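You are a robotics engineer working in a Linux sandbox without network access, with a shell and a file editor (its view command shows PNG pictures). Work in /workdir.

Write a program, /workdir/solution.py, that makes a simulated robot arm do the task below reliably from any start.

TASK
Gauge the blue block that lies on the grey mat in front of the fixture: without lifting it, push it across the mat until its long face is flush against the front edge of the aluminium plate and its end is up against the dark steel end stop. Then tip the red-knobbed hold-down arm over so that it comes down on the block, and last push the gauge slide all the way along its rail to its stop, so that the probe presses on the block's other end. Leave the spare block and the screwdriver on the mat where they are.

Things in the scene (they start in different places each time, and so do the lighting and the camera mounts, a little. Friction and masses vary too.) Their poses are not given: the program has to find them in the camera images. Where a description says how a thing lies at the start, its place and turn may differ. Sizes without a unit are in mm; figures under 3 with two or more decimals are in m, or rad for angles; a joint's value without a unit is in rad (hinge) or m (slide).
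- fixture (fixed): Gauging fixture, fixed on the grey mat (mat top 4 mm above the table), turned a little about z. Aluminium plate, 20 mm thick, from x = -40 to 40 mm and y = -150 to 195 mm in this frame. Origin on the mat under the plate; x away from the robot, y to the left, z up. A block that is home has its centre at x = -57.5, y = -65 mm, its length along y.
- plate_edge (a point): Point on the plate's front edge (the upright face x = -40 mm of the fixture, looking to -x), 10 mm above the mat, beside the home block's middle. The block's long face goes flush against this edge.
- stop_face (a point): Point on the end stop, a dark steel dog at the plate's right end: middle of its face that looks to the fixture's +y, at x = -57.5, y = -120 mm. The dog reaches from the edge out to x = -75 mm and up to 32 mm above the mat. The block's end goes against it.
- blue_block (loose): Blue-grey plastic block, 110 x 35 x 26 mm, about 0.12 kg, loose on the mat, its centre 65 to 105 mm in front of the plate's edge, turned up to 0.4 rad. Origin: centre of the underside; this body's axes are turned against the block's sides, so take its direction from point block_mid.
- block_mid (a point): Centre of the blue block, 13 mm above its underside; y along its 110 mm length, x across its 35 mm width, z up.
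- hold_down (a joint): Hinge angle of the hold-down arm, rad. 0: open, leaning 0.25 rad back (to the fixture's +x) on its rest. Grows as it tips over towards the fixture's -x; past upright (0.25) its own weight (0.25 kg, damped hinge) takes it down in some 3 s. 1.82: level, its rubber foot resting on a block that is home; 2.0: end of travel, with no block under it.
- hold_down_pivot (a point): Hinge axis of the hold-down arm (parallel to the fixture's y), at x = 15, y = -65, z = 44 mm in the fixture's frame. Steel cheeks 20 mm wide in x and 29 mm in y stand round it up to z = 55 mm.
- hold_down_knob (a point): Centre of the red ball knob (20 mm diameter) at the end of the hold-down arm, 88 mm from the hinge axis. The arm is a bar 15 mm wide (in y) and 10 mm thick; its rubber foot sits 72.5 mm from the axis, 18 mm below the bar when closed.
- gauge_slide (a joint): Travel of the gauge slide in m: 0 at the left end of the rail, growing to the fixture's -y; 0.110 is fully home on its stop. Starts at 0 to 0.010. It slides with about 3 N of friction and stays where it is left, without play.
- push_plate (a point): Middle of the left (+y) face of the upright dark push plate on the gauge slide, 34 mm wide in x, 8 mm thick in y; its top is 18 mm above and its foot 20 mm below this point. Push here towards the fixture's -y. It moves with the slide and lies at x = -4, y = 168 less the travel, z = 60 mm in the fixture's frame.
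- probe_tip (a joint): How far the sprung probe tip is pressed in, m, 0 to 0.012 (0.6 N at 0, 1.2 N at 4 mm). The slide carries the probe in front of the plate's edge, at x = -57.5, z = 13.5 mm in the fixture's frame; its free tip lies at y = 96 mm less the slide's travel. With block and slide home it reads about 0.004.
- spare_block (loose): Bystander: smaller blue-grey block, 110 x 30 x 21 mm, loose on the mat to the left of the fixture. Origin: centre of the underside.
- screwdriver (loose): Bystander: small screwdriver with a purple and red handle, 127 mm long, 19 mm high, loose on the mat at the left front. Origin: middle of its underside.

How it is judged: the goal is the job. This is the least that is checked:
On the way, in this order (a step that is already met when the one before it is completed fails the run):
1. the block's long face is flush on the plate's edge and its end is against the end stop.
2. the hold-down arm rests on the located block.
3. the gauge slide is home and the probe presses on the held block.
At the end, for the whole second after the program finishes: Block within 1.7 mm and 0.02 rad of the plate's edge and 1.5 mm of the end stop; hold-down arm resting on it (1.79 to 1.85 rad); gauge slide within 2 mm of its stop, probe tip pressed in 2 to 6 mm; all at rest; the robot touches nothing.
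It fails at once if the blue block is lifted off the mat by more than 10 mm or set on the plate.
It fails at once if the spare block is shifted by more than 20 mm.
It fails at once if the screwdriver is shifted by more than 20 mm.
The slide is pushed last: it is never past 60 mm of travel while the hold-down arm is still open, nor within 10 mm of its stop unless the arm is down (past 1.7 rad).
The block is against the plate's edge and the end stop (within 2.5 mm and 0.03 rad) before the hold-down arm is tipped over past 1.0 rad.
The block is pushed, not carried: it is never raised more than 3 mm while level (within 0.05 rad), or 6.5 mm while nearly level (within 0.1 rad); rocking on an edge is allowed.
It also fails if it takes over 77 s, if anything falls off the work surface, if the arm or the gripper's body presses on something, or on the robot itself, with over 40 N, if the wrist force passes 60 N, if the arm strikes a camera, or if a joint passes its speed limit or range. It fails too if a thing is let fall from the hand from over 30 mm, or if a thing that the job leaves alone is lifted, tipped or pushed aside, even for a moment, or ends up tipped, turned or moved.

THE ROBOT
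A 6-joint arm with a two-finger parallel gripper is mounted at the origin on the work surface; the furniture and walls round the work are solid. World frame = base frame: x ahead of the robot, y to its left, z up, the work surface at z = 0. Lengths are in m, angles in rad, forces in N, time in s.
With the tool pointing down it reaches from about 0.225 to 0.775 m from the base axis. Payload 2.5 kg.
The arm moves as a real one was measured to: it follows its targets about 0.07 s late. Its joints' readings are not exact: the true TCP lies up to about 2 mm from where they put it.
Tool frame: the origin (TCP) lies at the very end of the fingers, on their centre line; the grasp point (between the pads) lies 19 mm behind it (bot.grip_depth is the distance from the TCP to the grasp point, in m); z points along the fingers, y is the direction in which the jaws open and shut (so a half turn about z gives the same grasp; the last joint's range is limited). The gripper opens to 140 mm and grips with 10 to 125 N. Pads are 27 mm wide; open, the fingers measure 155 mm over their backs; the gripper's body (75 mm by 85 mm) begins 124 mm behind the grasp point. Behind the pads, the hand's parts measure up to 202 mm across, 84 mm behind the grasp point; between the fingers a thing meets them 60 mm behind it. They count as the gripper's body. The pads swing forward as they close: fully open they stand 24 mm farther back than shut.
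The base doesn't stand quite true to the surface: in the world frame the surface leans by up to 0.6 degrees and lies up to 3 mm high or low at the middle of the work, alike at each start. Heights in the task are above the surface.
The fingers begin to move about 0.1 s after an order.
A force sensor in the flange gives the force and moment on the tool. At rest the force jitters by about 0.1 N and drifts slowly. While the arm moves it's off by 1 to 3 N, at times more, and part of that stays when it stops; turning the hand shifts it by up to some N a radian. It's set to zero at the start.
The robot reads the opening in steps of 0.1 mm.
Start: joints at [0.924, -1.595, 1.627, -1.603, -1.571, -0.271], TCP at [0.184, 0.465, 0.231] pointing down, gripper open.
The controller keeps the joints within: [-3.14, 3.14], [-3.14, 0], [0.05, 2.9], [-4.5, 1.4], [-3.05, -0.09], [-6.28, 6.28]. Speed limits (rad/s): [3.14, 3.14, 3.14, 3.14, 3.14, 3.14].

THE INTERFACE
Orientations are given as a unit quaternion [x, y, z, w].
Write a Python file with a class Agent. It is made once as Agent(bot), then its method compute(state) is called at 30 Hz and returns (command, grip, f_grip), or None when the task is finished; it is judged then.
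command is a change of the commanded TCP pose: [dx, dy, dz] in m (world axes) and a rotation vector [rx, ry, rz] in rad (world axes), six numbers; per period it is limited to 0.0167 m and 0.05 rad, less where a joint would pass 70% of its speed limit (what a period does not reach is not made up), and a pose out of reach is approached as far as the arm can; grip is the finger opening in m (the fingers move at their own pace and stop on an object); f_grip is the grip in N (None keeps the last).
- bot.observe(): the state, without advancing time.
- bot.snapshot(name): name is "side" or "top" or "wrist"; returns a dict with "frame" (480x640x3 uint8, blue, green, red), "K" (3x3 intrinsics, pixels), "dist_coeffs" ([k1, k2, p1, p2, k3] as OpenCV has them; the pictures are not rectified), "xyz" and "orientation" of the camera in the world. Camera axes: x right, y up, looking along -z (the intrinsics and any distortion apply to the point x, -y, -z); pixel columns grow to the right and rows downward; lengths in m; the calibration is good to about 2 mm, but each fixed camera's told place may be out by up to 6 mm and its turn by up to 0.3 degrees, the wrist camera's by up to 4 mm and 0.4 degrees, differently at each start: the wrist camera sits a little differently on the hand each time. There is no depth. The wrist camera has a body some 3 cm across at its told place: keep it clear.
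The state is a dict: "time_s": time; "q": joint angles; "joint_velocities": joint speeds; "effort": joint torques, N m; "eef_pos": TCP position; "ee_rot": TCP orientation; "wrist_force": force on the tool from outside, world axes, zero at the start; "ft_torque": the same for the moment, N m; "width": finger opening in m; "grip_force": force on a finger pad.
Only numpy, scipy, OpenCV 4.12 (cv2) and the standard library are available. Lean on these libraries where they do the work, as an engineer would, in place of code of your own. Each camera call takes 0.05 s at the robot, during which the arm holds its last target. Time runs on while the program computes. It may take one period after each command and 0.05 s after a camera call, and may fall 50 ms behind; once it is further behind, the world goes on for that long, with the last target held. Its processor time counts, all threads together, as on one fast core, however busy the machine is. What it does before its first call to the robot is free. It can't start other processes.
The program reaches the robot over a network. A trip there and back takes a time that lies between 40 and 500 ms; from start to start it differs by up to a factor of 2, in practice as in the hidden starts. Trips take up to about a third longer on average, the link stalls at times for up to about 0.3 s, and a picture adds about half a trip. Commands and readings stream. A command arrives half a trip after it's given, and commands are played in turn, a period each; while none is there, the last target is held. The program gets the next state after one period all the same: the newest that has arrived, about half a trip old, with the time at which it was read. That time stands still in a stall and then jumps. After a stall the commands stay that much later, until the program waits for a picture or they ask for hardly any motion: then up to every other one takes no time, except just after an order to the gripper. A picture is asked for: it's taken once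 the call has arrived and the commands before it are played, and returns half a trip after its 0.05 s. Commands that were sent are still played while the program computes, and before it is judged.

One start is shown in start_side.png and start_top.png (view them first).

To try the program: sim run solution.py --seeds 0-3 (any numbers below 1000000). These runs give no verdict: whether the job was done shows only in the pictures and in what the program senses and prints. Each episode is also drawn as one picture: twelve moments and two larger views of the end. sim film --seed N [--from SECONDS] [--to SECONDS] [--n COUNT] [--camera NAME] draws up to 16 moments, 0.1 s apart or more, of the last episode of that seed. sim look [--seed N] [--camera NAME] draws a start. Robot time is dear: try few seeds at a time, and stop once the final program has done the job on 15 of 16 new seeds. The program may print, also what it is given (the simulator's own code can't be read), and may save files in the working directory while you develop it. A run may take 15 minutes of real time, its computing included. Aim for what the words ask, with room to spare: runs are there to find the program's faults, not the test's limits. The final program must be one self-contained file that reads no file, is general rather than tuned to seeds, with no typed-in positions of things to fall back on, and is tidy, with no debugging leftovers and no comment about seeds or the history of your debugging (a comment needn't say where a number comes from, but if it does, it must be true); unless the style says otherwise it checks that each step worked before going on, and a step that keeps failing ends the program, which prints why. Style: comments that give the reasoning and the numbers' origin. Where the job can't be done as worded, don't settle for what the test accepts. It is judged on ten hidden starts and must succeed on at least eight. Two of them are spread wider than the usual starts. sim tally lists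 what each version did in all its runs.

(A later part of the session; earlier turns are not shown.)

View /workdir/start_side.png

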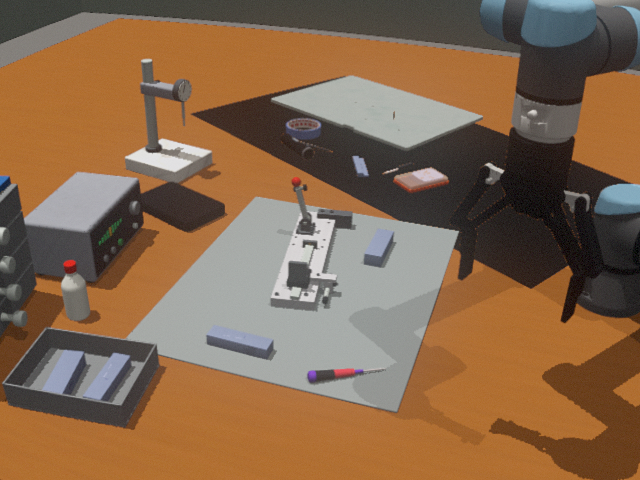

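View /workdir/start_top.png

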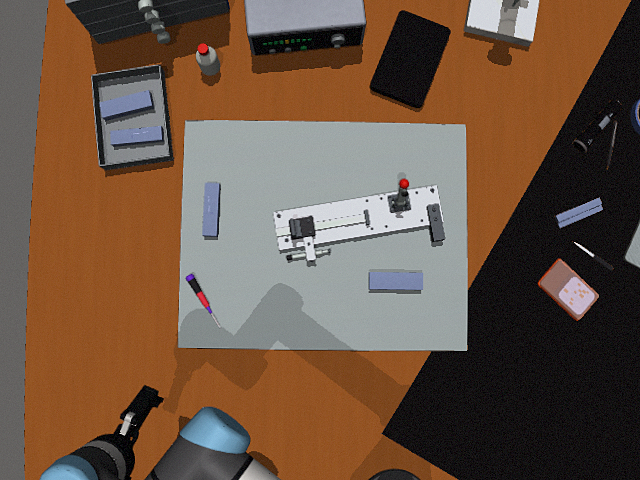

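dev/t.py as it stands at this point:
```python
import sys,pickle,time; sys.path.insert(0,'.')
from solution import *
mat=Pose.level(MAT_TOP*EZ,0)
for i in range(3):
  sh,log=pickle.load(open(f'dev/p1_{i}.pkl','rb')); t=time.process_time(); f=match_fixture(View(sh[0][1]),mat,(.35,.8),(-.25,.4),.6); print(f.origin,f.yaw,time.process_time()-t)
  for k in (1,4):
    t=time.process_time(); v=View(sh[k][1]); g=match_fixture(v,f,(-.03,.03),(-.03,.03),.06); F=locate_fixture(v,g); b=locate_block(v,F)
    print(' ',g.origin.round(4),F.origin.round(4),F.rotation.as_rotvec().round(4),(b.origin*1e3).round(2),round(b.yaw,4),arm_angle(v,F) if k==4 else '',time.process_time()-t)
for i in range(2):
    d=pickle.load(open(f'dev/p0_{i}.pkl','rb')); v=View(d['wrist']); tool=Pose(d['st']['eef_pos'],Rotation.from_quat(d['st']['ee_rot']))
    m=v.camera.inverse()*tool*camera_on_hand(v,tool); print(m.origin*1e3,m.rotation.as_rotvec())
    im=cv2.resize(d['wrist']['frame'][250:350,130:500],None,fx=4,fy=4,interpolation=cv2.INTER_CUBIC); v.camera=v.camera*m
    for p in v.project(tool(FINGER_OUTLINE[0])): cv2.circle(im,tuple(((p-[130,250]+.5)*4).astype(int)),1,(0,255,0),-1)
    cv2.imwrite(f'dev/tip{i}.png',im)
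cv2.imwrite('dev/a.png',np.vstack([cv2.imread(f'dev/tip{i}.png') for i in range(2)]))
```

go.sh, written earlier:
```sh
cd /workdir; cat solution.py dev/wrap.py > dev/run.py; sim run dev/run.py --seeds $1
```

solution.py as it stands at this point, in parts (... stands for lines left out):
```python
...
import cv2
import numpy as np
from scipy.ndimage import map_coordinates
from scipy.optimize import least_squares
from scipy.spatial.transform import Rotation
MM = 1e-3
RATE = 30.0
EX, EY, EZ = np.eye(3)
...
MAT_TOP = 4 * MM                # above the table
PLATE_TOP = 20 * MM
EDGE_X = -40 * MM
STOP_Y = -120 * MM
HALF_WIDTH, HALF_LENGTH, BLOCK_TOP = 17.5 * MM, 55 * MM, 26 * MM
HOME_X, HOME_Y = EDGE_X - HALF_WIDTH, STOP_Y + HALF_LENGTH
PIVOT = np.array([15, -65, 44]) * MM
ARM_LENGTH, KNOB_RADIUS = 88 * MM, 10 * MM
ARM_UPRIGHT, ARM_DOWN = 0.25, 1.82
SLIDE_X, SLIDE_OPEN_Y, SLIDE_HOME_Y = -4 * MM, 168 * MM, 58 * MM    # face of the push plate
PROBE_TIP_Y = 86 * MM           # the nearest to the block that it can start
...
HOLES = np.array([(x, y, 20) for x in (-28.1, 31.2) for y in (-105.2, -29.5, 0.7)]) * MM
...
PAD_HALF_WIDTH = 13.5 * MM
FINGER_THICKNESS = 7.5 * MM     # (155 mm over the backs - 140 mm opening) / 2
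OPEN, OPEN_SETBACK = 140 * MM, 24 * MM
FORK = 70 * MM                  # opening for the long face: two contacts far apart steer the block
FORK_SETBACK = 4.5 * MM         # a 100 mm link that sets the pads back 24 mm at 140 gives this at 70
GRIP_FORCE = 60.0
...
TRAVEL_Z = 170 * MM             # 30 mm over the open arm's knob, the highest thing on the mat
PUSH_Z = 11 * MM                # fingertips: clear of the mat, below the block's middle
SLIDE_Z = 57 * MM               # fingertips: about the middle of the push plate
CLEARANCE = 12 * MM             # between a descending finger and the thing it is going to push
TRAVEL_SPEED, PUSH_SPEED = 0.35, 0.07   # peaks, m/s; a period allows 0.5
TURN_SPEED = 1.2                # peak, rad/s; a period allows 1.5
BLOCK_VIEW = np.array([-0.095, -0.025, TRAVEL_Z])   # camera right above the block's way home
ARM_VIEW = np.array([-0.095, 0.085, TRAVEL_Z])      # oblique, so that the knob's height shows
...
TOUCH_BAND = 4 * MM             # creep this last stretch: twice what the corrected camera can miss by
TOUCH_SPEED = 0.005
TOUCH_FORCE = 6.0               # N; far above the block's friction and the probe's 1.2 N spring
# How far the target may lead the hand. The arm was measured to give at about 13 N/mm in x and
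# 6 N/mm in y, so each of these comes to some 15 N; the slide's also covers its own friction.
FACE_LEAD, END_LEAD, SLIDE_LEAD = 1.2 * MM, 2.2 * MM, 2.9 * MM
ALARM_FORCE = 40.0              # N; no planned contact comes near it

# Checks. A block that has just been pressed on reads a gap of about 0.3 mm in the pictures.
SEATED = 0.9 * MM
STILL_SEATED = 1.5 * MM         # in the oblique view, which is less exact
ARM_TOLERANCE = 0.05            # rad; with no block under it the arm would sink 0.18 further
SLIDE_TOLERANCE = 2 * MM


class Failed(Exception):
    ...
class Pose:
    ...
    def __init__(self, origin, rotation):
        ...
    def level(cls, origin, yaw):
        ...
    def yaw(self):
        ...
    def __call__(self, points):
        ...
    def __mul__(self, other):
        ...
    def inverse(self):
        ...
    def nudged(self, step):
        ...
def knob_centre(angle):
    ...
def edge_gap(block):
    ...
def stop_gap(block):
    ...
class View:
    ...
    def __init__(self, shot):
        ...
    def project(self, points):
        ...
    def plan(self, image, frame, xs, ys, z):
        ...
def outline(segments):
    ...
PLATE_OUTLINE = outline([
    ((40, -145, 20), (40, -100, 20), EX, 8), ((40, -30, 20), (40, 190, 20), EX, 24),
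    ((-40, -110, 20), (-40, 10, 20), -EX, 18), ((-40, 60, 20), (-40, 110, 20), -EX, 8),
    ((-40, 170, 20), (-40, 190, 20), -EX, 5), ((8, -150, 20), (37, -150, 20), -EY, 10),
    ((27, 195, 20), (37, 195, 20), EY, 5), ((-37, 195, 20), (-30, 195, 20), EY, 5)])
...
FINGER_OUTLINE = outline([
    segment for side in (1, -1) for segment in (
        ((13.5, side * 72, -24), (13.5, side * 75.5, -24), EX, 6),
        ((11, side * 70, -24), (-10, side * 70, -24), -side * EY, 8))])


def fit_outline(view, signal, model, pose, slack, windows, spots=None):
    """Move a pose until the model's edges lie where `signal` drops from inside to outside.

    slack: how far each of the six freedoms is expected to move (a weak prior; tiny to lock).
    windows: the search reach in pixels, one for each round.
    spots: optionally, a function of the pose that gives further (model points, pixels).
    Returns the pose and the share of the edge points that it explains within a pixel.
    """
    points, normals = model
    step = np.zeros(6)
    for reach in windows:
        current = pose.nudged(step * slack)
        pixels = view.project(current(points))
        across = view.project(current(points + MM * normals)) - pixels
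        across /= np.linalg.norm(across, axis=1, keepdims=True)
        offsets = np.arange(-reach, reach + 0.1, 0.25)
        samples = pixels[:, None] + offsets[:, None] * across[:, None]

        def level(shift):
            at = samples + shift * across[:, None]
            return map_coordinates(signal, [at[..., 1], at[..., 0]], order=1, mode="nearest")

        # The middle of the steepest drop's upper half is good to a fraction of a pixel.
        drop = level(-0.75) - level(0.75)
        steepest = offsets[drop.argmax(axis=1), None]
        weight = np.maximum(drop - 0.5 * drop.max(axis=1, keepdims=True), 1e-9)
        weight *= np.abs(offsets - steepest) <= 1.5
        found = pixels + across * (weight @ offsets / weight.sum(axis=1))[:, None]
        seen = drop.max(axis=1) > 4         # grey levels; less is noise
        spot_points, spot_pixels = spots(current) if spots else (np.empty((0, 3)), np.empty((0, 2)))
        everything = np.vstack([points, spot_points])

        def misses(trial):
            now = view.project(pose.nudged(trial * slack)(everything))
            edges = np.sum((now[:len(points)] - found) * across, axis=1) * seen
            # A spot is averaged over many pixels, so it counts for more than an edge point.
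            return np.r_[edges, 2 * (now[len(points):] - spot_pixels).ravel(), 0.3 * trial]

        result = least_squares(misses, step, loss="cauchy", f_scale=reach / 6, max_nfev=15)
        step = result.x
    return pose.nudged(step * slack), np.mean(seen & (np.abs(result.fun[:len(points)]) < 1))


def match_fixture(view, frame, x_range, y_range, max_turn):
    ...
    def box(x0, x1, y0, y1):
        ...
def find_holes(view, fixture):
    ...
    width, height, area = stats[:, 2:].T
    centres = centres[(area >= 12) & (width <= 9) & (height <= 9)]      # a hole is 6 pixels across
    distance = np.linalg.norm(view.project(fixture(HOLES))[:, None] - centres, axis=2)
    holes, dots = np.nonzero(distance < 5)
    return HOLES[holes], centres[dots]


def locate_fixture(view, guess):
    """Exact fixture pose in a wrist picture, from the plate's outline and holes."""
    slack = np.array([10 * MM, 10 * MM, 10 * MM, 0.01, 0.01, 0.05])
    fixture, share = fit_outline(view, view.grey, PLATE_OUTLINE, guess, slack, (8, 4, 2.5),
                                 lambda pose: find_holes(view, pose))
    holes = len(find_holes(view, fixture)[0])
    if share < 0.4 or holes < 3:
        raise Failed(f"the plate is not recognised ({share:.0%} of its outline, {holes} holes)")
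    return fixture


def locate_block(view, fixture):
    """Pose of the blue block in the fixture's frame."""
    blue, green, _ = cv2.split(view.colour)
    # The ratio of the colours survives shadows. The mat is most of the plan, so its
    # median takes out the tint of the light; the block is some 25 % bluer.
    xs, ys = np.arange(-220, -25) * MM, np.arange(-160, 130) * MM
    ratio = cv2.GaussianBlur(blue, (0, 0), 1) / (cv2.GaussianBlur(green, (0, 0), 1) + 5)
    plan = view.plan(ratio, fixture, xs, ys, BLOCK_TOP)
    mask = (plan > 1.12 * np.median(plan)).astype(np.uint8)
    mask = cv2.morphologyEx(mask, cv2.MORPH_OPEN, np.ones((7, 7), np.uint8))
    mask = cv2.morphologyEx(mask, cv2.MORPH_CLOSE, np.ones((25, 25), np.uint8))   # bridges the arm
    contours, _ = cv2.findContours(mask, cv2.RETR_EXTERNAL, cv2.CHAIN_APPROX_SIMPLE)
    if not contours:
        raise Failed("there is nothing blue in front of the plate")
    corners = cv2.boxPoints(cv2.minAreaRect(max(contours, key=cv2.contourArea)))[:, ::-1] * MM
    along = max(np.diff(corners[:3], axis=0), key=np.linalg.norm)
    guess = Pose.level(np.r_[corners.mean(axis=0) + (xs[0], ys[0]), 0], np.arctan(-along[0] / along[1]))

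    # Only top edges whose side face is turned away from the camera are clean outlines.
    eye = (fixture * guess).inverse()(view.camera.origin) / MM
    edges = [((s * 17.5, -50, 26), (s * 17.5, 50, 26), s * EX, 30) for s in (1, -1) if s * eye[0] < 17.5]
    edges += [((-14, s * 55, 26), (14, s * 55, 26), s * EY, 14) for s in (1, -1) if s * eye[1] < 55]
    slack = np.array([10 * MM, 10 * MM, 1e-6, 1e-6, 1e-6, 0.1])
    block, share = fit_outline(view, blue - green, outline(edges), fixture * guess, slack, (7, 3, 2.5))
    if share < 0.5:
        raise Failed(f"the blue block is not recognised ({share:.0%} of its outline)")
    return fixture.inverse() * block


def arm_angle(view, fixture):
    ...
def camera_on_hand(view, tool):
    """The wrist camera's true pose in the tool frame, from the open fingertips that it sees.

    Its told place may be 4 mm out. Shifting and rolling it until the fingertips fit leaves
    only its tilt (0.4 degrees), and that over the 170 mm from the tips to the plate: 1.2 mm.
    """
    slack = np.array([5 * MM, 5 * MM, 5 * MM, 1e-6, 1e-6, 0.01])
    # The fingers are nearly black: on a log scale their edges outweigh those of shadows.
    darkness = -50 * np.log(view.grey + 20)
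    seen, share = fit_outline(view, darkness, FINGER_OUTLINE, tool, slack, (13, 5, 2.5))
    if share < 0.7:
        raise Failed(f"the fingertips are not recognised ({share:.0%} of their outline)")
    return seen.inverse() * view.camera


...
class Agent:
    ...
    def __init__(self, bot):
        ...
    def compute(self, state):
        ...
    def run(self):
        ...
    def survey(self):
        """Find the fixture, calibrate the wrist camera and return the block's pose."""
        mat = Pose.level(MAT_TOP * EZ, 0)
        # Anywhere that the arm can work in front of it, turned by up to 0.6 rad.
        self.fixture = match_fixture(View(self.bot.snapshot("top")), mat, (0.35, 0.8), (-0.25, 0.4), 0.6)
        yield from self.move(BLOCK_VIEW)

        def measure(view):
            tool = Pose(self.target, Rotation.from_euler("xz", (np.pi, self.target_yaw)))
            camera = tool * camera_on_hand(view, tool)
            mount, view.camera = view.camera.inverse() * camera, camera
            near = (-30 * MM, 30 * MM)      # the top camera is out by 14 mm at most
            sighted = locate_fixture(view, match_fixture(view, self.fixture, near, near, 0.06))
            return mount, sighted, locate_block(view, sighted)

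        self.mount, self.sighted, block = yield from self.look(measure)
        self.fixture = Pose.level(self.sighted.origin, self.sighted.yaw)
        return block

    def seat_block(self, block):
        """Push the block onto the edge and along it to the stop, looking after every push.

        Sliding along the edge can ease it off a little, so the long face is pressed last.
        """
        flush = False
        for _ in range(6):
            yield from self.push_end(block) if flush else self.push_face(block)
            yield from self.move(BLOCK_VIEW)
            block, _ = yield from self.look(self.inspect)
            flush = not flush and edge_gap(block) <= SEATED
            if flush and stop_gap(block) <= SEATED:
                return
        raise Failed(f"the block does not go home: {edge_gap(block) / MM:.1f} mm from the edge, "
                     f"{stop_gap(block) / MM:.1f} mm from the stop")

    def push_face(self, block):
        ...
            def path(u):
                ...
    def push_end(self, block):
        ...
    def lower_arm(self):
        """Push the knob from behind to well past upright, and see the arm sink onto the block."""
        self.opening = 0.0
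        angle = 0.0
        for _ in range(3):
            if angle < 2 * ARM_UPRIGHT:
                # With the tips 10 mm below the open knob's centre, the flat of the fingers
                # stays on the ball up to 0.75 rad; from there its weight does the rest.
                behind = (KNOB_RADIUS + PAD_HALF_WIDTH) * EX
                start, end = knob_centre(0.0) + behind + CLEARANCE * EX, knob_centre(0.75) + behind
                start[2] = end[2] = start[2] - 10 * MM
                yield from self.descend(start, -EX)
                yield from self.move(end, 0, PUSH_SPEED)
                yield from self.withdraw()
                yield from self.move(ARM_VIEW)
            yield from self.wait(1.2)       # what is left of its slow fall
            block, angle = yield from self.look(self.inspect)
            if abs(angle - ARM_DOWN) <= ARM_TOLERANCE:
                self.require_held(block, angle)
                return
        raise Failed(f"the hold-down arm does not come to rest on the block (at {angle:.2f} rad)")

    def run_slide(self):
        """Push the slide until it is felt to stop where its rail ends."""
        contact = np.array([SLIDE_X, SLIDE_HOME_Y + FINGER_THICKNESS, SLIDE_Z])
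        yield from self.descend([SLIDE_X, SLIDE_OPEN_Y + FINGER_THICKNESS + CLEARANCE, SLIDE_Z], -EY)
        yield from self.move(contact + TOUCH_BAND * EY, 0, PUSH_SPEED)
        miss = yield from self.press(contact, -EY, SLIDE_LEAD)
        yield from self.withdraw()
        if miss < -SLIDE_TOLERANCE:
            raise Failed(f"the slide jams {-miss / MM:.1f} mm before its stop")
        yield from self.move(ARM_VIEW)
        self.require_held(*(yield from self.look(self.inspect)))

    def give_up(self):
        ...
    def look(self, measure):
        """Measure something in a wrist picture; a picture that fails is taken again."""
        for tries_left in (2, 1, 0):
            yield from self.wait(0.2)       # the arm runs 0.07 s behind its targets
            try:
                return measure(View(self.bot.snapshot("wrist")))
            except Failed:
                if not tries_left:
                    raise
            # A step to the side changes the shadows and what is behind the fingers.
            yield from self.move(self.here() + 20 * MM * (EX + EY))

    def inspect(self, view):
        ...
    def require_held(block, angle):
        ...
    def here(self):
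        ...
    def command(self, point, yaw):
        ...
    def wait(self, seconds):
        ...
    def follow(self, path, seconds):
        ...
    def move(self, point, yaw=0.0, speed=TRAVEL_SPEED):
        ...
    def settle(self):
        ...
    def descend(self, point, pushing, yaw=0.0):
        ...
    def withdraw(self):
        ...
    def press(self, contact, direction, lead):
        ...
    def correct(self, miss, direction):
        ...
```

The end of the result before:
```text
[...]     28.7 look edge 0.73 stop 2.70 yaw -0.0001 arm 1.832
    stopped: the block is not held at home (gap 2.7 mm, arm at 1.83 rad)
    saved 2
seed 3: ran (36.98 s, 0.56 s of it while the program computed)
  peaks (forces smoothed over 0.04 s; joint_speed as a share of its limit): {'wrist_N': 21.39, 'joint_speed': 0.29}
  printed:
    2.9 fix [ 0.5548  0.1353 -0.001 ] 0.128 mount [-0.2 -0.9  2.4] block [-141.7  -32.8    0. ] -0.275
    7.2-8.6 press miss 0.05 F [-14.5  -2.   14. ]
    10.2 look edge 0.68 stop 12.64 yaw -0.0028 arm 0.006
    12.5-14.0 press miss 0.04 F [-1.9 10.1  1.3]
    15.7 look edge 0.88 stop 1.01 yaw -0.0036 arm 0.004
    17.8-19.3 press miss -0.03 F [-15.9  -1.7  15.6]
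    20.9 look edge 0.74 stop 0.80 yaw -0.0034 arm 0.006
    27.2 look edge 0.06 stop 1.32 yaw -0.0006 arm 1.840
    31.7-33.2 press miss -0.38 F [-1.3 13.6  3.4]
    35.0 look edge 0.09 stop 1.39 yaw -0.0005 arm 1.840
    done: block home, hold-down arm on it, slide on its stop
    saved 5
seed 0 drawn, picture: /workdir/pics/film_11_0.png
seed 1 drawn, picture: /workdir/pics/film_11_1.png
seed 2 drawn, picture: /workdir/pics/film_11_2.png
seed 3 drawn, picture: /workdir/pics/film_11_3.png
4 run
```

```bash
cd /workdir; cat > dev/ov.py <<'E'
import sys,pickle; sys.path.insert(0,'.')
from solution import *
def load(i):
    sh,log,ev=pickle.load(open(f'dev/r_{i}.pkl','rb'))
    f=match_fixture(View(sh[0][1]),Pose.level(MAT_TOP*EZ,0),(.35,.8),(-.25,.4),.6)
    w=[s for s in sh if s[0]=='wrist']; v=View(w[0][1]); tool=Pose(w[0][2],Rotation.from_euler('xz',(np.pi,w[0][3])))
    m=v.camera.inverse()*tool*camera_on_hand(v,tool); v.camera=v.camera*m
    F=locate_fixture(v,match_fixture(v,f,(-.03,.03),(-.03,.03),.06))
    for s in w[1:]:
        v=View(s[1]); v.camera=v.camera*m; F=locate_fixture(v,F); yield v,F
if __name__=='__main__':
  rows=[]
  for i in sys.argv[1:]:
    L=list(load(i)); row=[]
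    for v,F in (L[2],L[-1]):
        b=locate_block(v,F); print(i,(F.origin*1e3).round(1),F.rotation.as_rotvec().round(4),(b.origin*1e3).round(2),len(find_holes(v,F)[0]))
        c=v.project(F(np.array([-.05,-.065,.026]))).astype(int); o=c-[85,40]; S=5
        im=cv2.resize(v.colour[o[1]:o[1]+80,o[0]:o[0]+170],None,fx=S,fy=S,interpolation=cv2.INTER_NEAREST); im=(255*(im/255)**.7).astype(np.uint8)
        def dots(P,col):
            for p in v.project(P): cv2.circle(im,tuple(((p-o+.5)*S).astype(int)),1,col,-1)
        e=outline([((-17.5,-55,26),(-17.5,55,26),EX,20),((-17.5,-55,26),(17.5,-55,26),EX,8),((-17.5,55,26),(17.5,55,26),EX,8)])[0]
        dots((F*b)(e),(0,0,255)); dots(F(e+[HOME_X,HOME_Y,0]),(0,255,0)); dots(F(HOLES),(0,255,255)); dots(F(PLATE_OUTLINE[0]),(0,255,255))
        row.append(im)
    rows.append(np.hstack(row))
  cv2.imwrite('dev/a.png',np.vstack(rows))
E
python3 dev/ov.py 2 3 4 5
```

View /workdir/dev/a.png

```text
2 [ 5.697e+02  4.860e+01 -2.000e-01] [-0.003   0.0076 -0.0739] [-57.95 -64.43   0.  ] 6
2 [569.2  48.6   0.6] [-0.0159  0.0793 -0.0773] [-58.23 -62.3   -0.  ] 6
3 [6.57e+02 7.22e+01 2.00e-01] [ 0.0061  0.0039 -0.111 ] [-57.77 -64.63   0.  ] 6
3 [6.564e+02 7.240e+01 5.000e-01] [-0.0052  0.0469 -0.1117] [-57.62 -63.33   0.  ] 6
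4 [6.264e+02 5.140e+01 1.000e-01] [-0.0044  0.0085  0.2804] [-57.83 -64.51   0.  ] 6
4 [626.3  50.9   0.7] [-0.0183  0.042   0.2789] [-57.62 -63.21   0.  ] 6
5 [554.7 135.1  -1.2] [0.0042 0.0089 0.1307] [-58.05 -64.2    0.  ] 6
5 [ 5.544e+02  1.352e+02 -5.000e-01] [-0.0114  0.046   0.1261] [-57.56 -63.61   0.  ] 6
```

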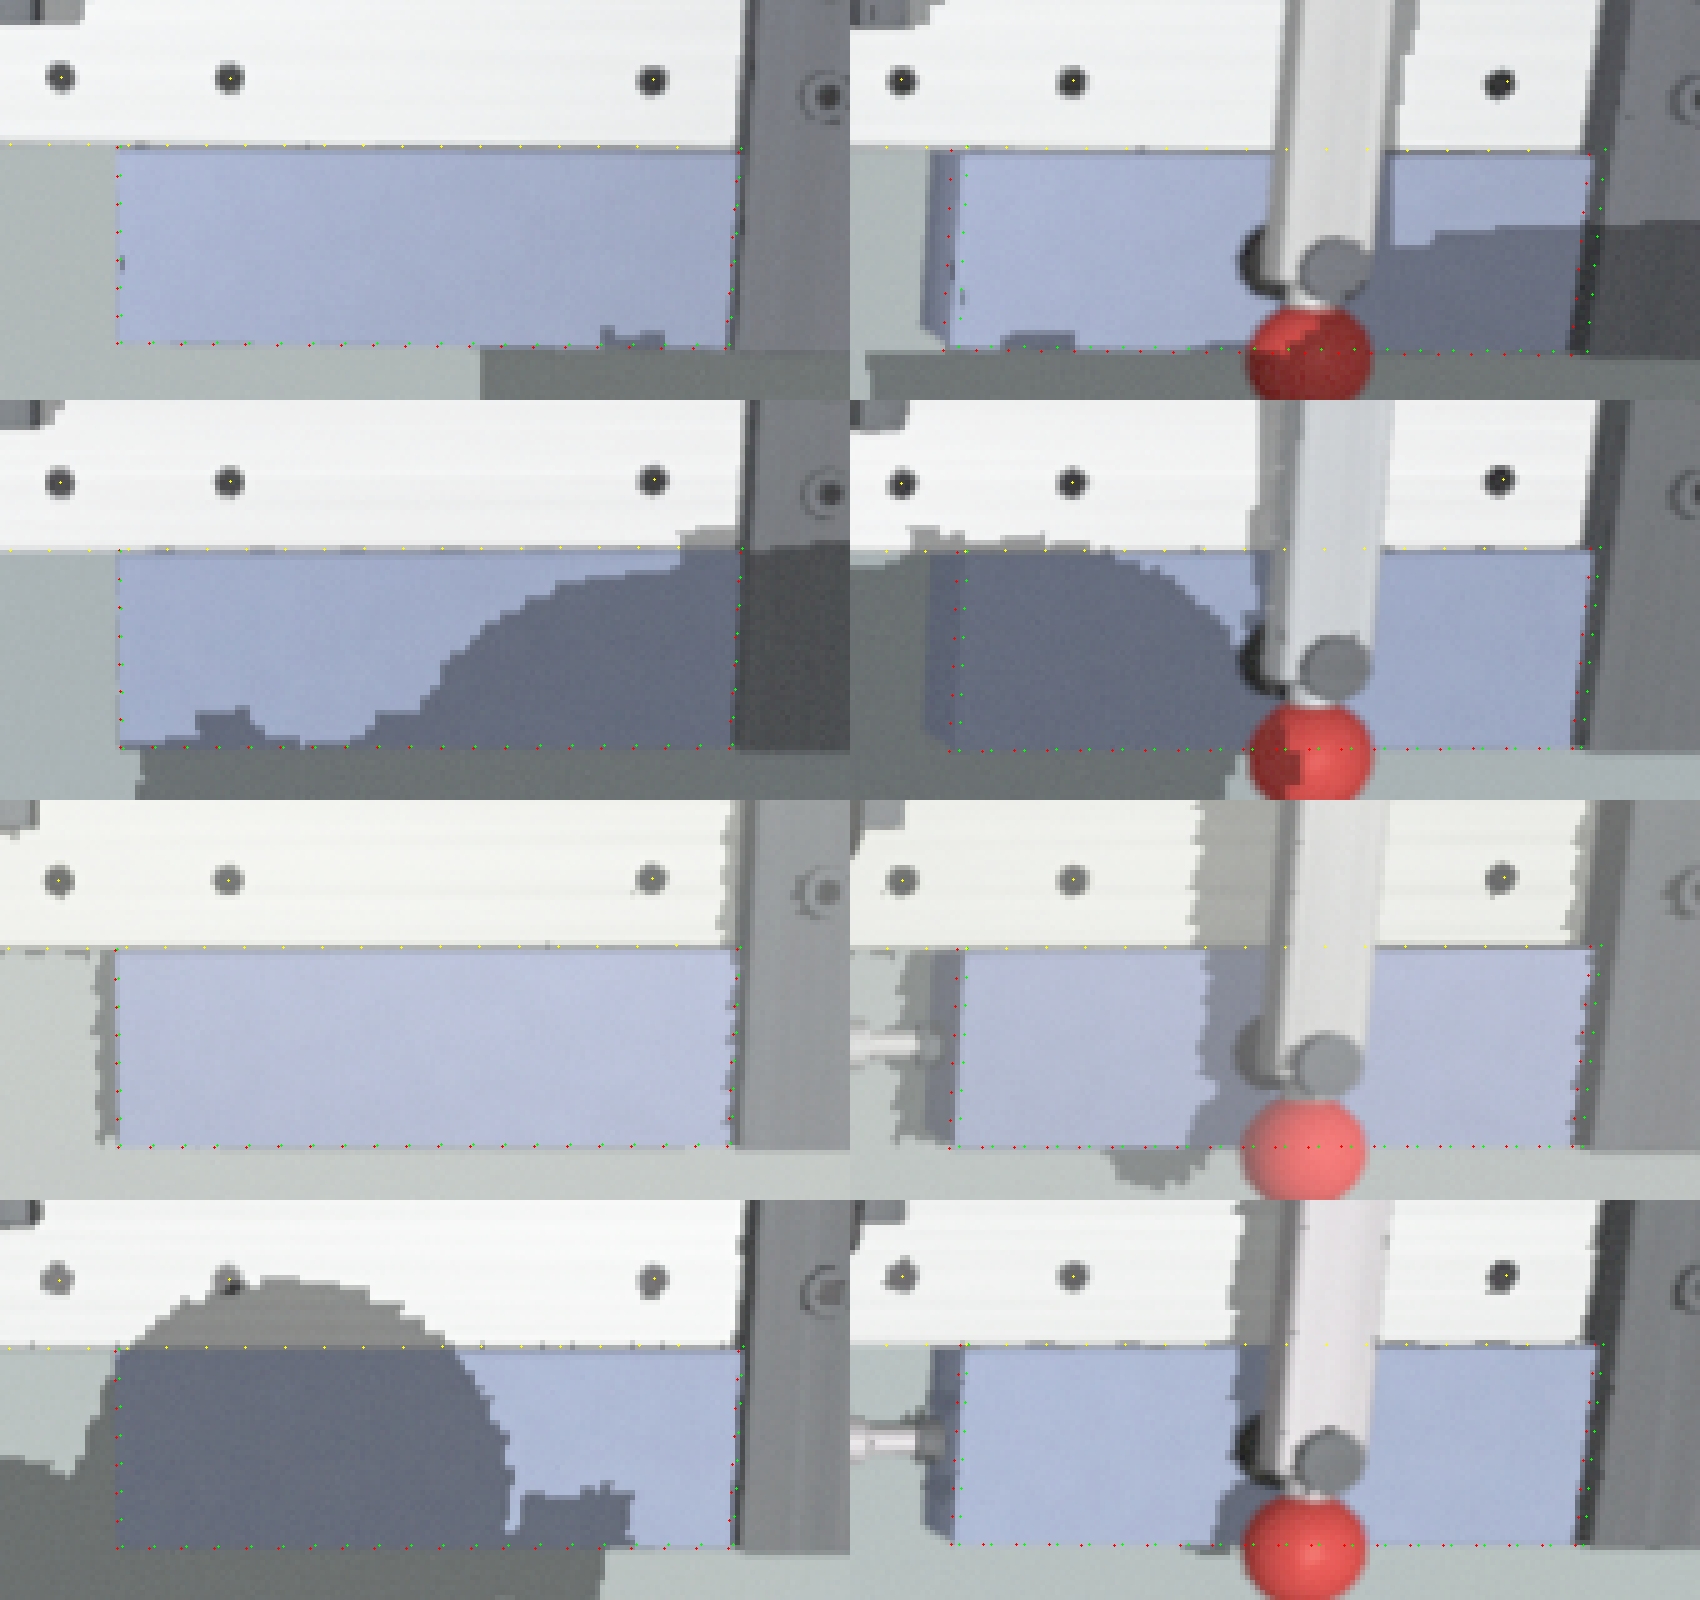

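```bash
cd /workdir; cat > dev/t.py <<'E'
import sys; sys.path.insert(0,'dev')
from ov import *
import solution as S
np.set_printoptions(linewidth=200,suppress=True)
ims=[]
for i in (2,3,4,5):
    L=list(load(i)); F0=L[0][1]
    for v,F in (L[0],L[-1]):
        F1,sh=fit_outline(v,v.grey,PLATE_OUTLINE,F0,np.array([.01,.01,.01,1e-6,1e-6,.05]),(8,4,2.5),lambda p:find_holes(v,p))
        H,px=find_holes(v,F1)
        print(i,(F0.inverse()*F1).origin.round(4)*1e3,round(F1.yaw-F0.yaw,4),round(sh,2),(px-v.project(F1(H))).round(2).tolist())
        if i in(2,4):
            im=v.plan(v.colour,F1,np.arange(-60,60,.25)*MM,np.arange(-170,215,.25)*MM,.02).astype(np.uint8)
            for p in np.vstack([PLATE_OUTLINE[0],HOLES])/MM: cv2.circle(im,(round((p[1]+170)*4),round((p[0]+60)*4)),2,(0,0,255),-1)
            ims.append(im[::-1,::-1])
cv2.imwrite('dev/a.png',np.vstack(ims))
E
python3 dev/t.py
```

View /workdir/dev/a.png

```text
2 [ 0.  0. -0.] -0.0 0.99 [[-0.21, 0.29], [-0.05, -0.03], [0.01, -0.02], [0.13, 0.09], [-0.06, -0.15], [-0.12, -0.14]]
2 [0.4 0.  1.5] 0.0007 0.86 [[-0.14, 0.27], [0.05, -0.07], [0.04, -0.18], [0.69, 0.04], [0.56, -0.11], [0.43, -0.1]]
3 [ 0. -0. -0.] 0.0 1.0 [[-0.08, 0.11], [-0.12, 0.02], [0.03, 0.2], [0.04, -0.32], [-0.02, -0.17], [-0.01, -0.12]]
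3 [-0.1 -0.   0.8] 0.0027 0.87 [[0.09, 0.02], [-0.08, -0.07], [-0.03, -0.16], [0.48, -0.03], [0.44, 0.04], [0.4, -0.02]]
4 [ 0. -0. -0.] -0.0 1.0 [[-0.18, 0.36], [-0.07, 0.18], [0.0, 0.26], [0.04, -0.27], [-0.12, 0.07], [0.02, 0.15]]
4 [ 0.2 -0.4  1.1] -0.0007 0.95 [[-0.15, 0.2], [-0.02, 0.09], [-0.11, -0.02], [0.14, -0.05], [0.18, -0.13], [-0.02, 0.03]]
5 [ 0. -0. -0.] -0.0001 0.87 [[-0.42, 0.81], [0.02, 0.38], [-0.6, -0.19], [-0.21, 0.04], [0.39, -0.05], [-0.35, -0.31]]
5 [ 0.2 -0.   1.1] -0.0024 0.9 [[-0.2, 0.1], [-0.19, -0.12], [-0.4, -0.31], [0.55, 0.01], [0.34, -0.23], [0.03, -0.26]]
```

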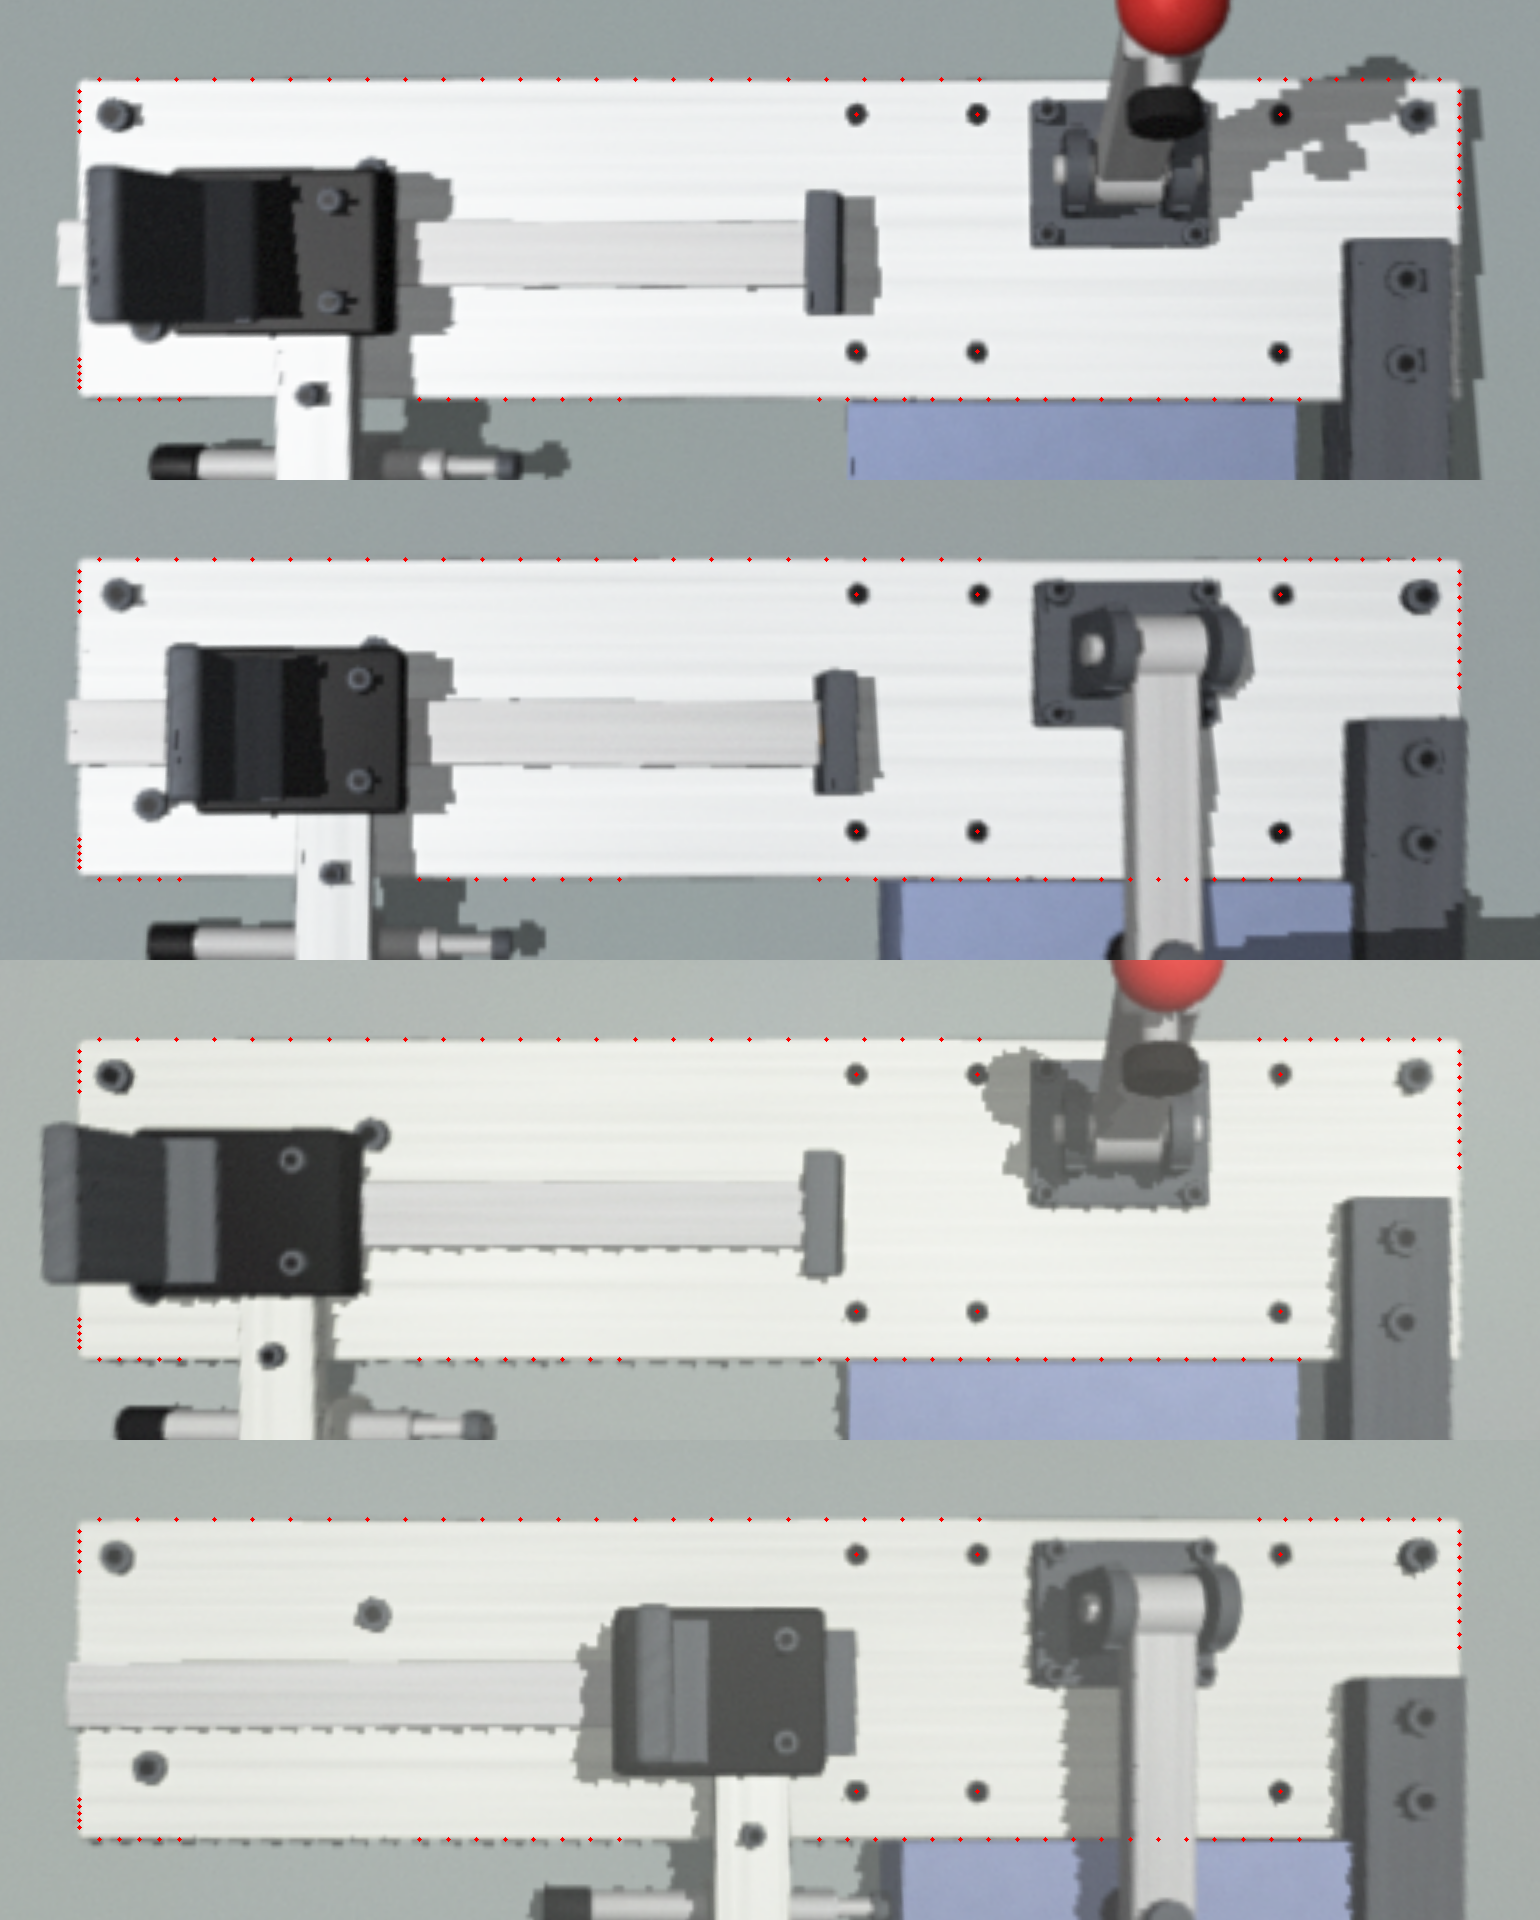

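```bash
cd /workdir; python3 - <<'E'
s=open('solution.py').read()
def rep(a,b,n=1):
    global s
    assert s.count(a)==n,a
    s=s.replace(a,b)
rep('''    slack: how far each of the six freedoms is expected to move (a weak prior; tiny to lock).
''','''    slack: how far each of the six freedoms may have to move; twice that is the hard limit.
''')
rep('least_squares(misses, step, loss="cauchy", f_scale=reach / 6, max_nfev=15)','least_squares(misses, step, bounds=(-2, 2), loss="cauchy", f_scale=reach / 6, max_nfev=15)')
rep('1e-6, 1e-6, 1e-6, 0.1]','0, 0, 0, 0.1]'); rep('1e-6, 1e-6, 0.01]','0, 0, 0.01]')
rep('def locate_fixture(view, guess):','def locate_fixture(view, guess, tilt=0.0):')
rep('''from the plate's outline and holes."""
    slack = np.array([10 * MM, 10 * MM, 10 * MM, 0.01, 0.01, 0.05])''','''from the plate's outline and holes.

    So narrow a plate shows its tilt poorly, so by default the guess's tilt is kept.
    """
    slack = np.array([10 * MM, 10 * MM, 10 * MM, tilt, tilt, 0.05])''')
rep('''            sighted = locate_fixture(view, match_fixture(view, self.fixture, near, near, 0.06))
''','''            guess = match_fixture(view, self.fixture, near, near, 0.06)
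            sighted = locate_fixture(view, guess, tilt=0.008)   # table 0.6 + camera 0.4 degrees at most
''')
rep('self.move(BLOCK_VIEW)','self.move(BLOCK_VIEW, VIEW_YAW)',2);rep('self.move(ARM_VIEW)','self.move(ARM_VIEW, VIEW_YAW)',2)
rep('(EX + EY))','(EX + EY), VIEW_YAW)')
rep('''
# Touch.''','''VIEW_YAW = 0.08                 # edges that cross the pixel rows can be placed more finely

# Touch.''')
rep('SEATED = 0.9','SEATED = 1.1')
open('solution.py','w').write(s)
E
python3 dev/ov.py 2 3 4 5; bash dev/go.sh 0-3
```

```text
2 [569.8  48.5  -0.6] [ 0.      0.     -0.0736] [-58.1  -64.21   0.  ] 6
2 [570.2  48.5   1.3] [ 0.      0.     -0.0734] [-57.66 -64.88   0.  ] 6
3 [657.1  72.2  -0. ] [ 0.      0.     -0.1121] [-57.7  -64.81   0.  ] 6
3 [657.1  72.4   0.8] [ 0.    0.   -0.11] [-57.64 -64.95   0.  ] 6
4 [ 6.266e+02  5.140e+01 -2.000e-01] [0.     0.     0.2807] [-57.97 -64.37   0.  ] 6
4 [626.8  51.1   1.1] [0.     0.     0.2809] [-57.62 -64.71   0.  ] 6
5 [554.8 135.3  -0.9] [0.     0.     0.1298] [-57.89 -64.6    0.  ] 6
5 [ 5.551e+02  1.353e+02 -3.000e-01] [0.     0.     0.1277] [-57.59 -65.15   0.  ] 6
seed 0: ran (40.91 s, 0.51 s of it while the program computed)
  peaks (forces smoothed over 0.04 s; joint_speed as a share of its limit): {'wrist_N': 17.19, 'joint_speed': 0.31}
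  printed:
    3.3 fix [0.6569 0.0722 0.    ] -0.111 mount [-0.9 -2.9  1.3] block [-112.8  -19.7    0. ] 0.18
    7.3-9.2 press miss 0.03 F [-11.6  -1.2   8.9]
    10.6 look edge 0.42 stop 30.10 yaw -0.0020 arm 0.002
    13.9-15.7 press miss 0.49 F [ 1.1 11.3 -0.4]
    17.4 look edge 0.54 stop 0.37 yaw -0.0011 arm 0.002
    19.8-21.7 press miss -0.04 F [-12.8   0.1   8.7]
    23.3 look edge 0.42 stop 0.35 yaw 0.0003 arm 0.000
    30.1 look edge 0.22 stop 0.29 yaw -0.0034 arm 1.798
    35.1-36.8 press miss -0.50 F [ 1.9 12.9  1.6]
    38.5 look edge 0.26 stop 0.24 yaw -0.0031 arm 1.830
    done: block home, hold-down arm on it, slide on its stop
    saved 8
seed 1: ran (37.06 s, 0.51 s of it while the program computed)
  peaks (forces smoothed over 0.04 s; joint_speed as a share of its limit): {'wrist_N': 17.07, 'joint_speed': 0.32}
  printed:
    3.3 fix [6.265e-01 5.120e-02 2.000e-04] 0.281 mount [ 2.7 -2.1  0.7] block [-132.9  -33.     0. ] -0.075
    7.2-8.7 press miss 0.22 F [-13.5  -3.4  10.7]
    10.3 look edge 0.38 stop 11.98 yaw -0.0015 arm 0.002
    12.7-14.2 press miss -0.45 F [-3.5  9.6  3.9]
    15.8 look edge 0.43 stop 0.44 yaw -0.0015 arm 0.002
    17.9-19.3 press miss -0.04 F [-12.6  -3.4  10.5]
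    21.0 look edge 0.43 stop 0.44 yaw -0.0018 arm 0.002
    27.3 look edge 0.27 stop 0.54 yaw -0.0015 arm 1.816
    31.8-33.3 press miss -0.42 F [-5.7 12.6  6. ]
    35.0 look edge 0.22 stop 0.52 yaw -0.0010 arm 1.816
    done: block home, hold-down arm on it, slide on its stop
    saved 6
seed 2: ran (39.39 s, 0.52 s of it while the program computed)
  peaks (forces smoothed over 0.04 s; joint_speed as a share of its limit): {'wrist_N': 19.19, 'joint_speed': 0.37}
  printed:
    3.1 fix [ 5.697e-01  4.840e-02 -4.000e-04] -0.074 mount [-1.5 -3.2 -0.3] block [-121.3  -24.4    0. ] -0.36
    7.3-8.9 press miss -0.55 F [-12.    2.1  11.2]
    10.5 look edge 0.46 stop 12.31 yaw -0.0028 arm 0.004
    13.2-14.7 press miss -1.07 F [ 1.3 11.2  0. ]
    16.3 look edge 0.65 stop 0.58 yaw -0.0047 arm 0.006
    18.8-20.6 press miss -0.10 F [-12.3   1.6  10.4]
    22.2 look edge 0.56 stop 0.60 yaw -0.0043 arm 0.006
    28.7 look edge 0.40 stop 0.33 yaw -0.0047 arm 1.780
    33.4-35.3 press miss -0.09 F [ 0.6 14.4  1.2]
    37.0 look edge 0.38 stop 0.31 yaw -0.0046 arm 1.836
    done: block home, hold-down arm on it, slide on its stop
    saved 9
seed 3: ran (36.87 s, 0.5 s of it while the program computed)
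  peaks (forces smoothed over 0.04 s; joint_speed as a share of its limit): {'wrist_N': 21.26, 'joint_speed': 0.29}
  printed:
    2.8 fix [ 0.5547  0.1351 -0.0011] 0.128 mount [-0.2 -0.9  2.5] block [-141.5  -32.7    0. ] -0.275
    7.1-8.6 press miss 0.16 F [-14.6  -1.6  13.9]
    10.2 look edge 0.37 stop 12.25 yaw -0.0005 arm 0.002
    12.5-14.0 press miss -0.10 F [-1.7 10.2  1.3]
    15.6 look edge 0.37 stop 0.44 yaw -0.0005 arm 0.002
    17.8-19.2 press miss -0.06 F [-14.2  -1.3  14.1]
    20.8 look edge 0.35 stop 0.45 yaw 0.0002 arm 0.004
    27.2 look edge 0.18 stop 0.25 yaw -0.0030 arm 1.828
    31.6-33.1 press miss -0.38 F [-2.4 13.6  3.9]
    34.9 look edge 0.13 stop 0.29 yaw -0.0025 arm 1.830
    done: block home, hold-down arm on it, slide on its stop
    saved 7
seed 0 drawn, picture: /workdir/pics/film_15_0.png
seed 1 drawn, picture: /workdir/pics/film_15_1.png
seed 2 drawn, picture: /workdir/pics/film_15_2.png
seed 3 drawn, picture: /workdir/pics/film_15_3.png
4 run
```

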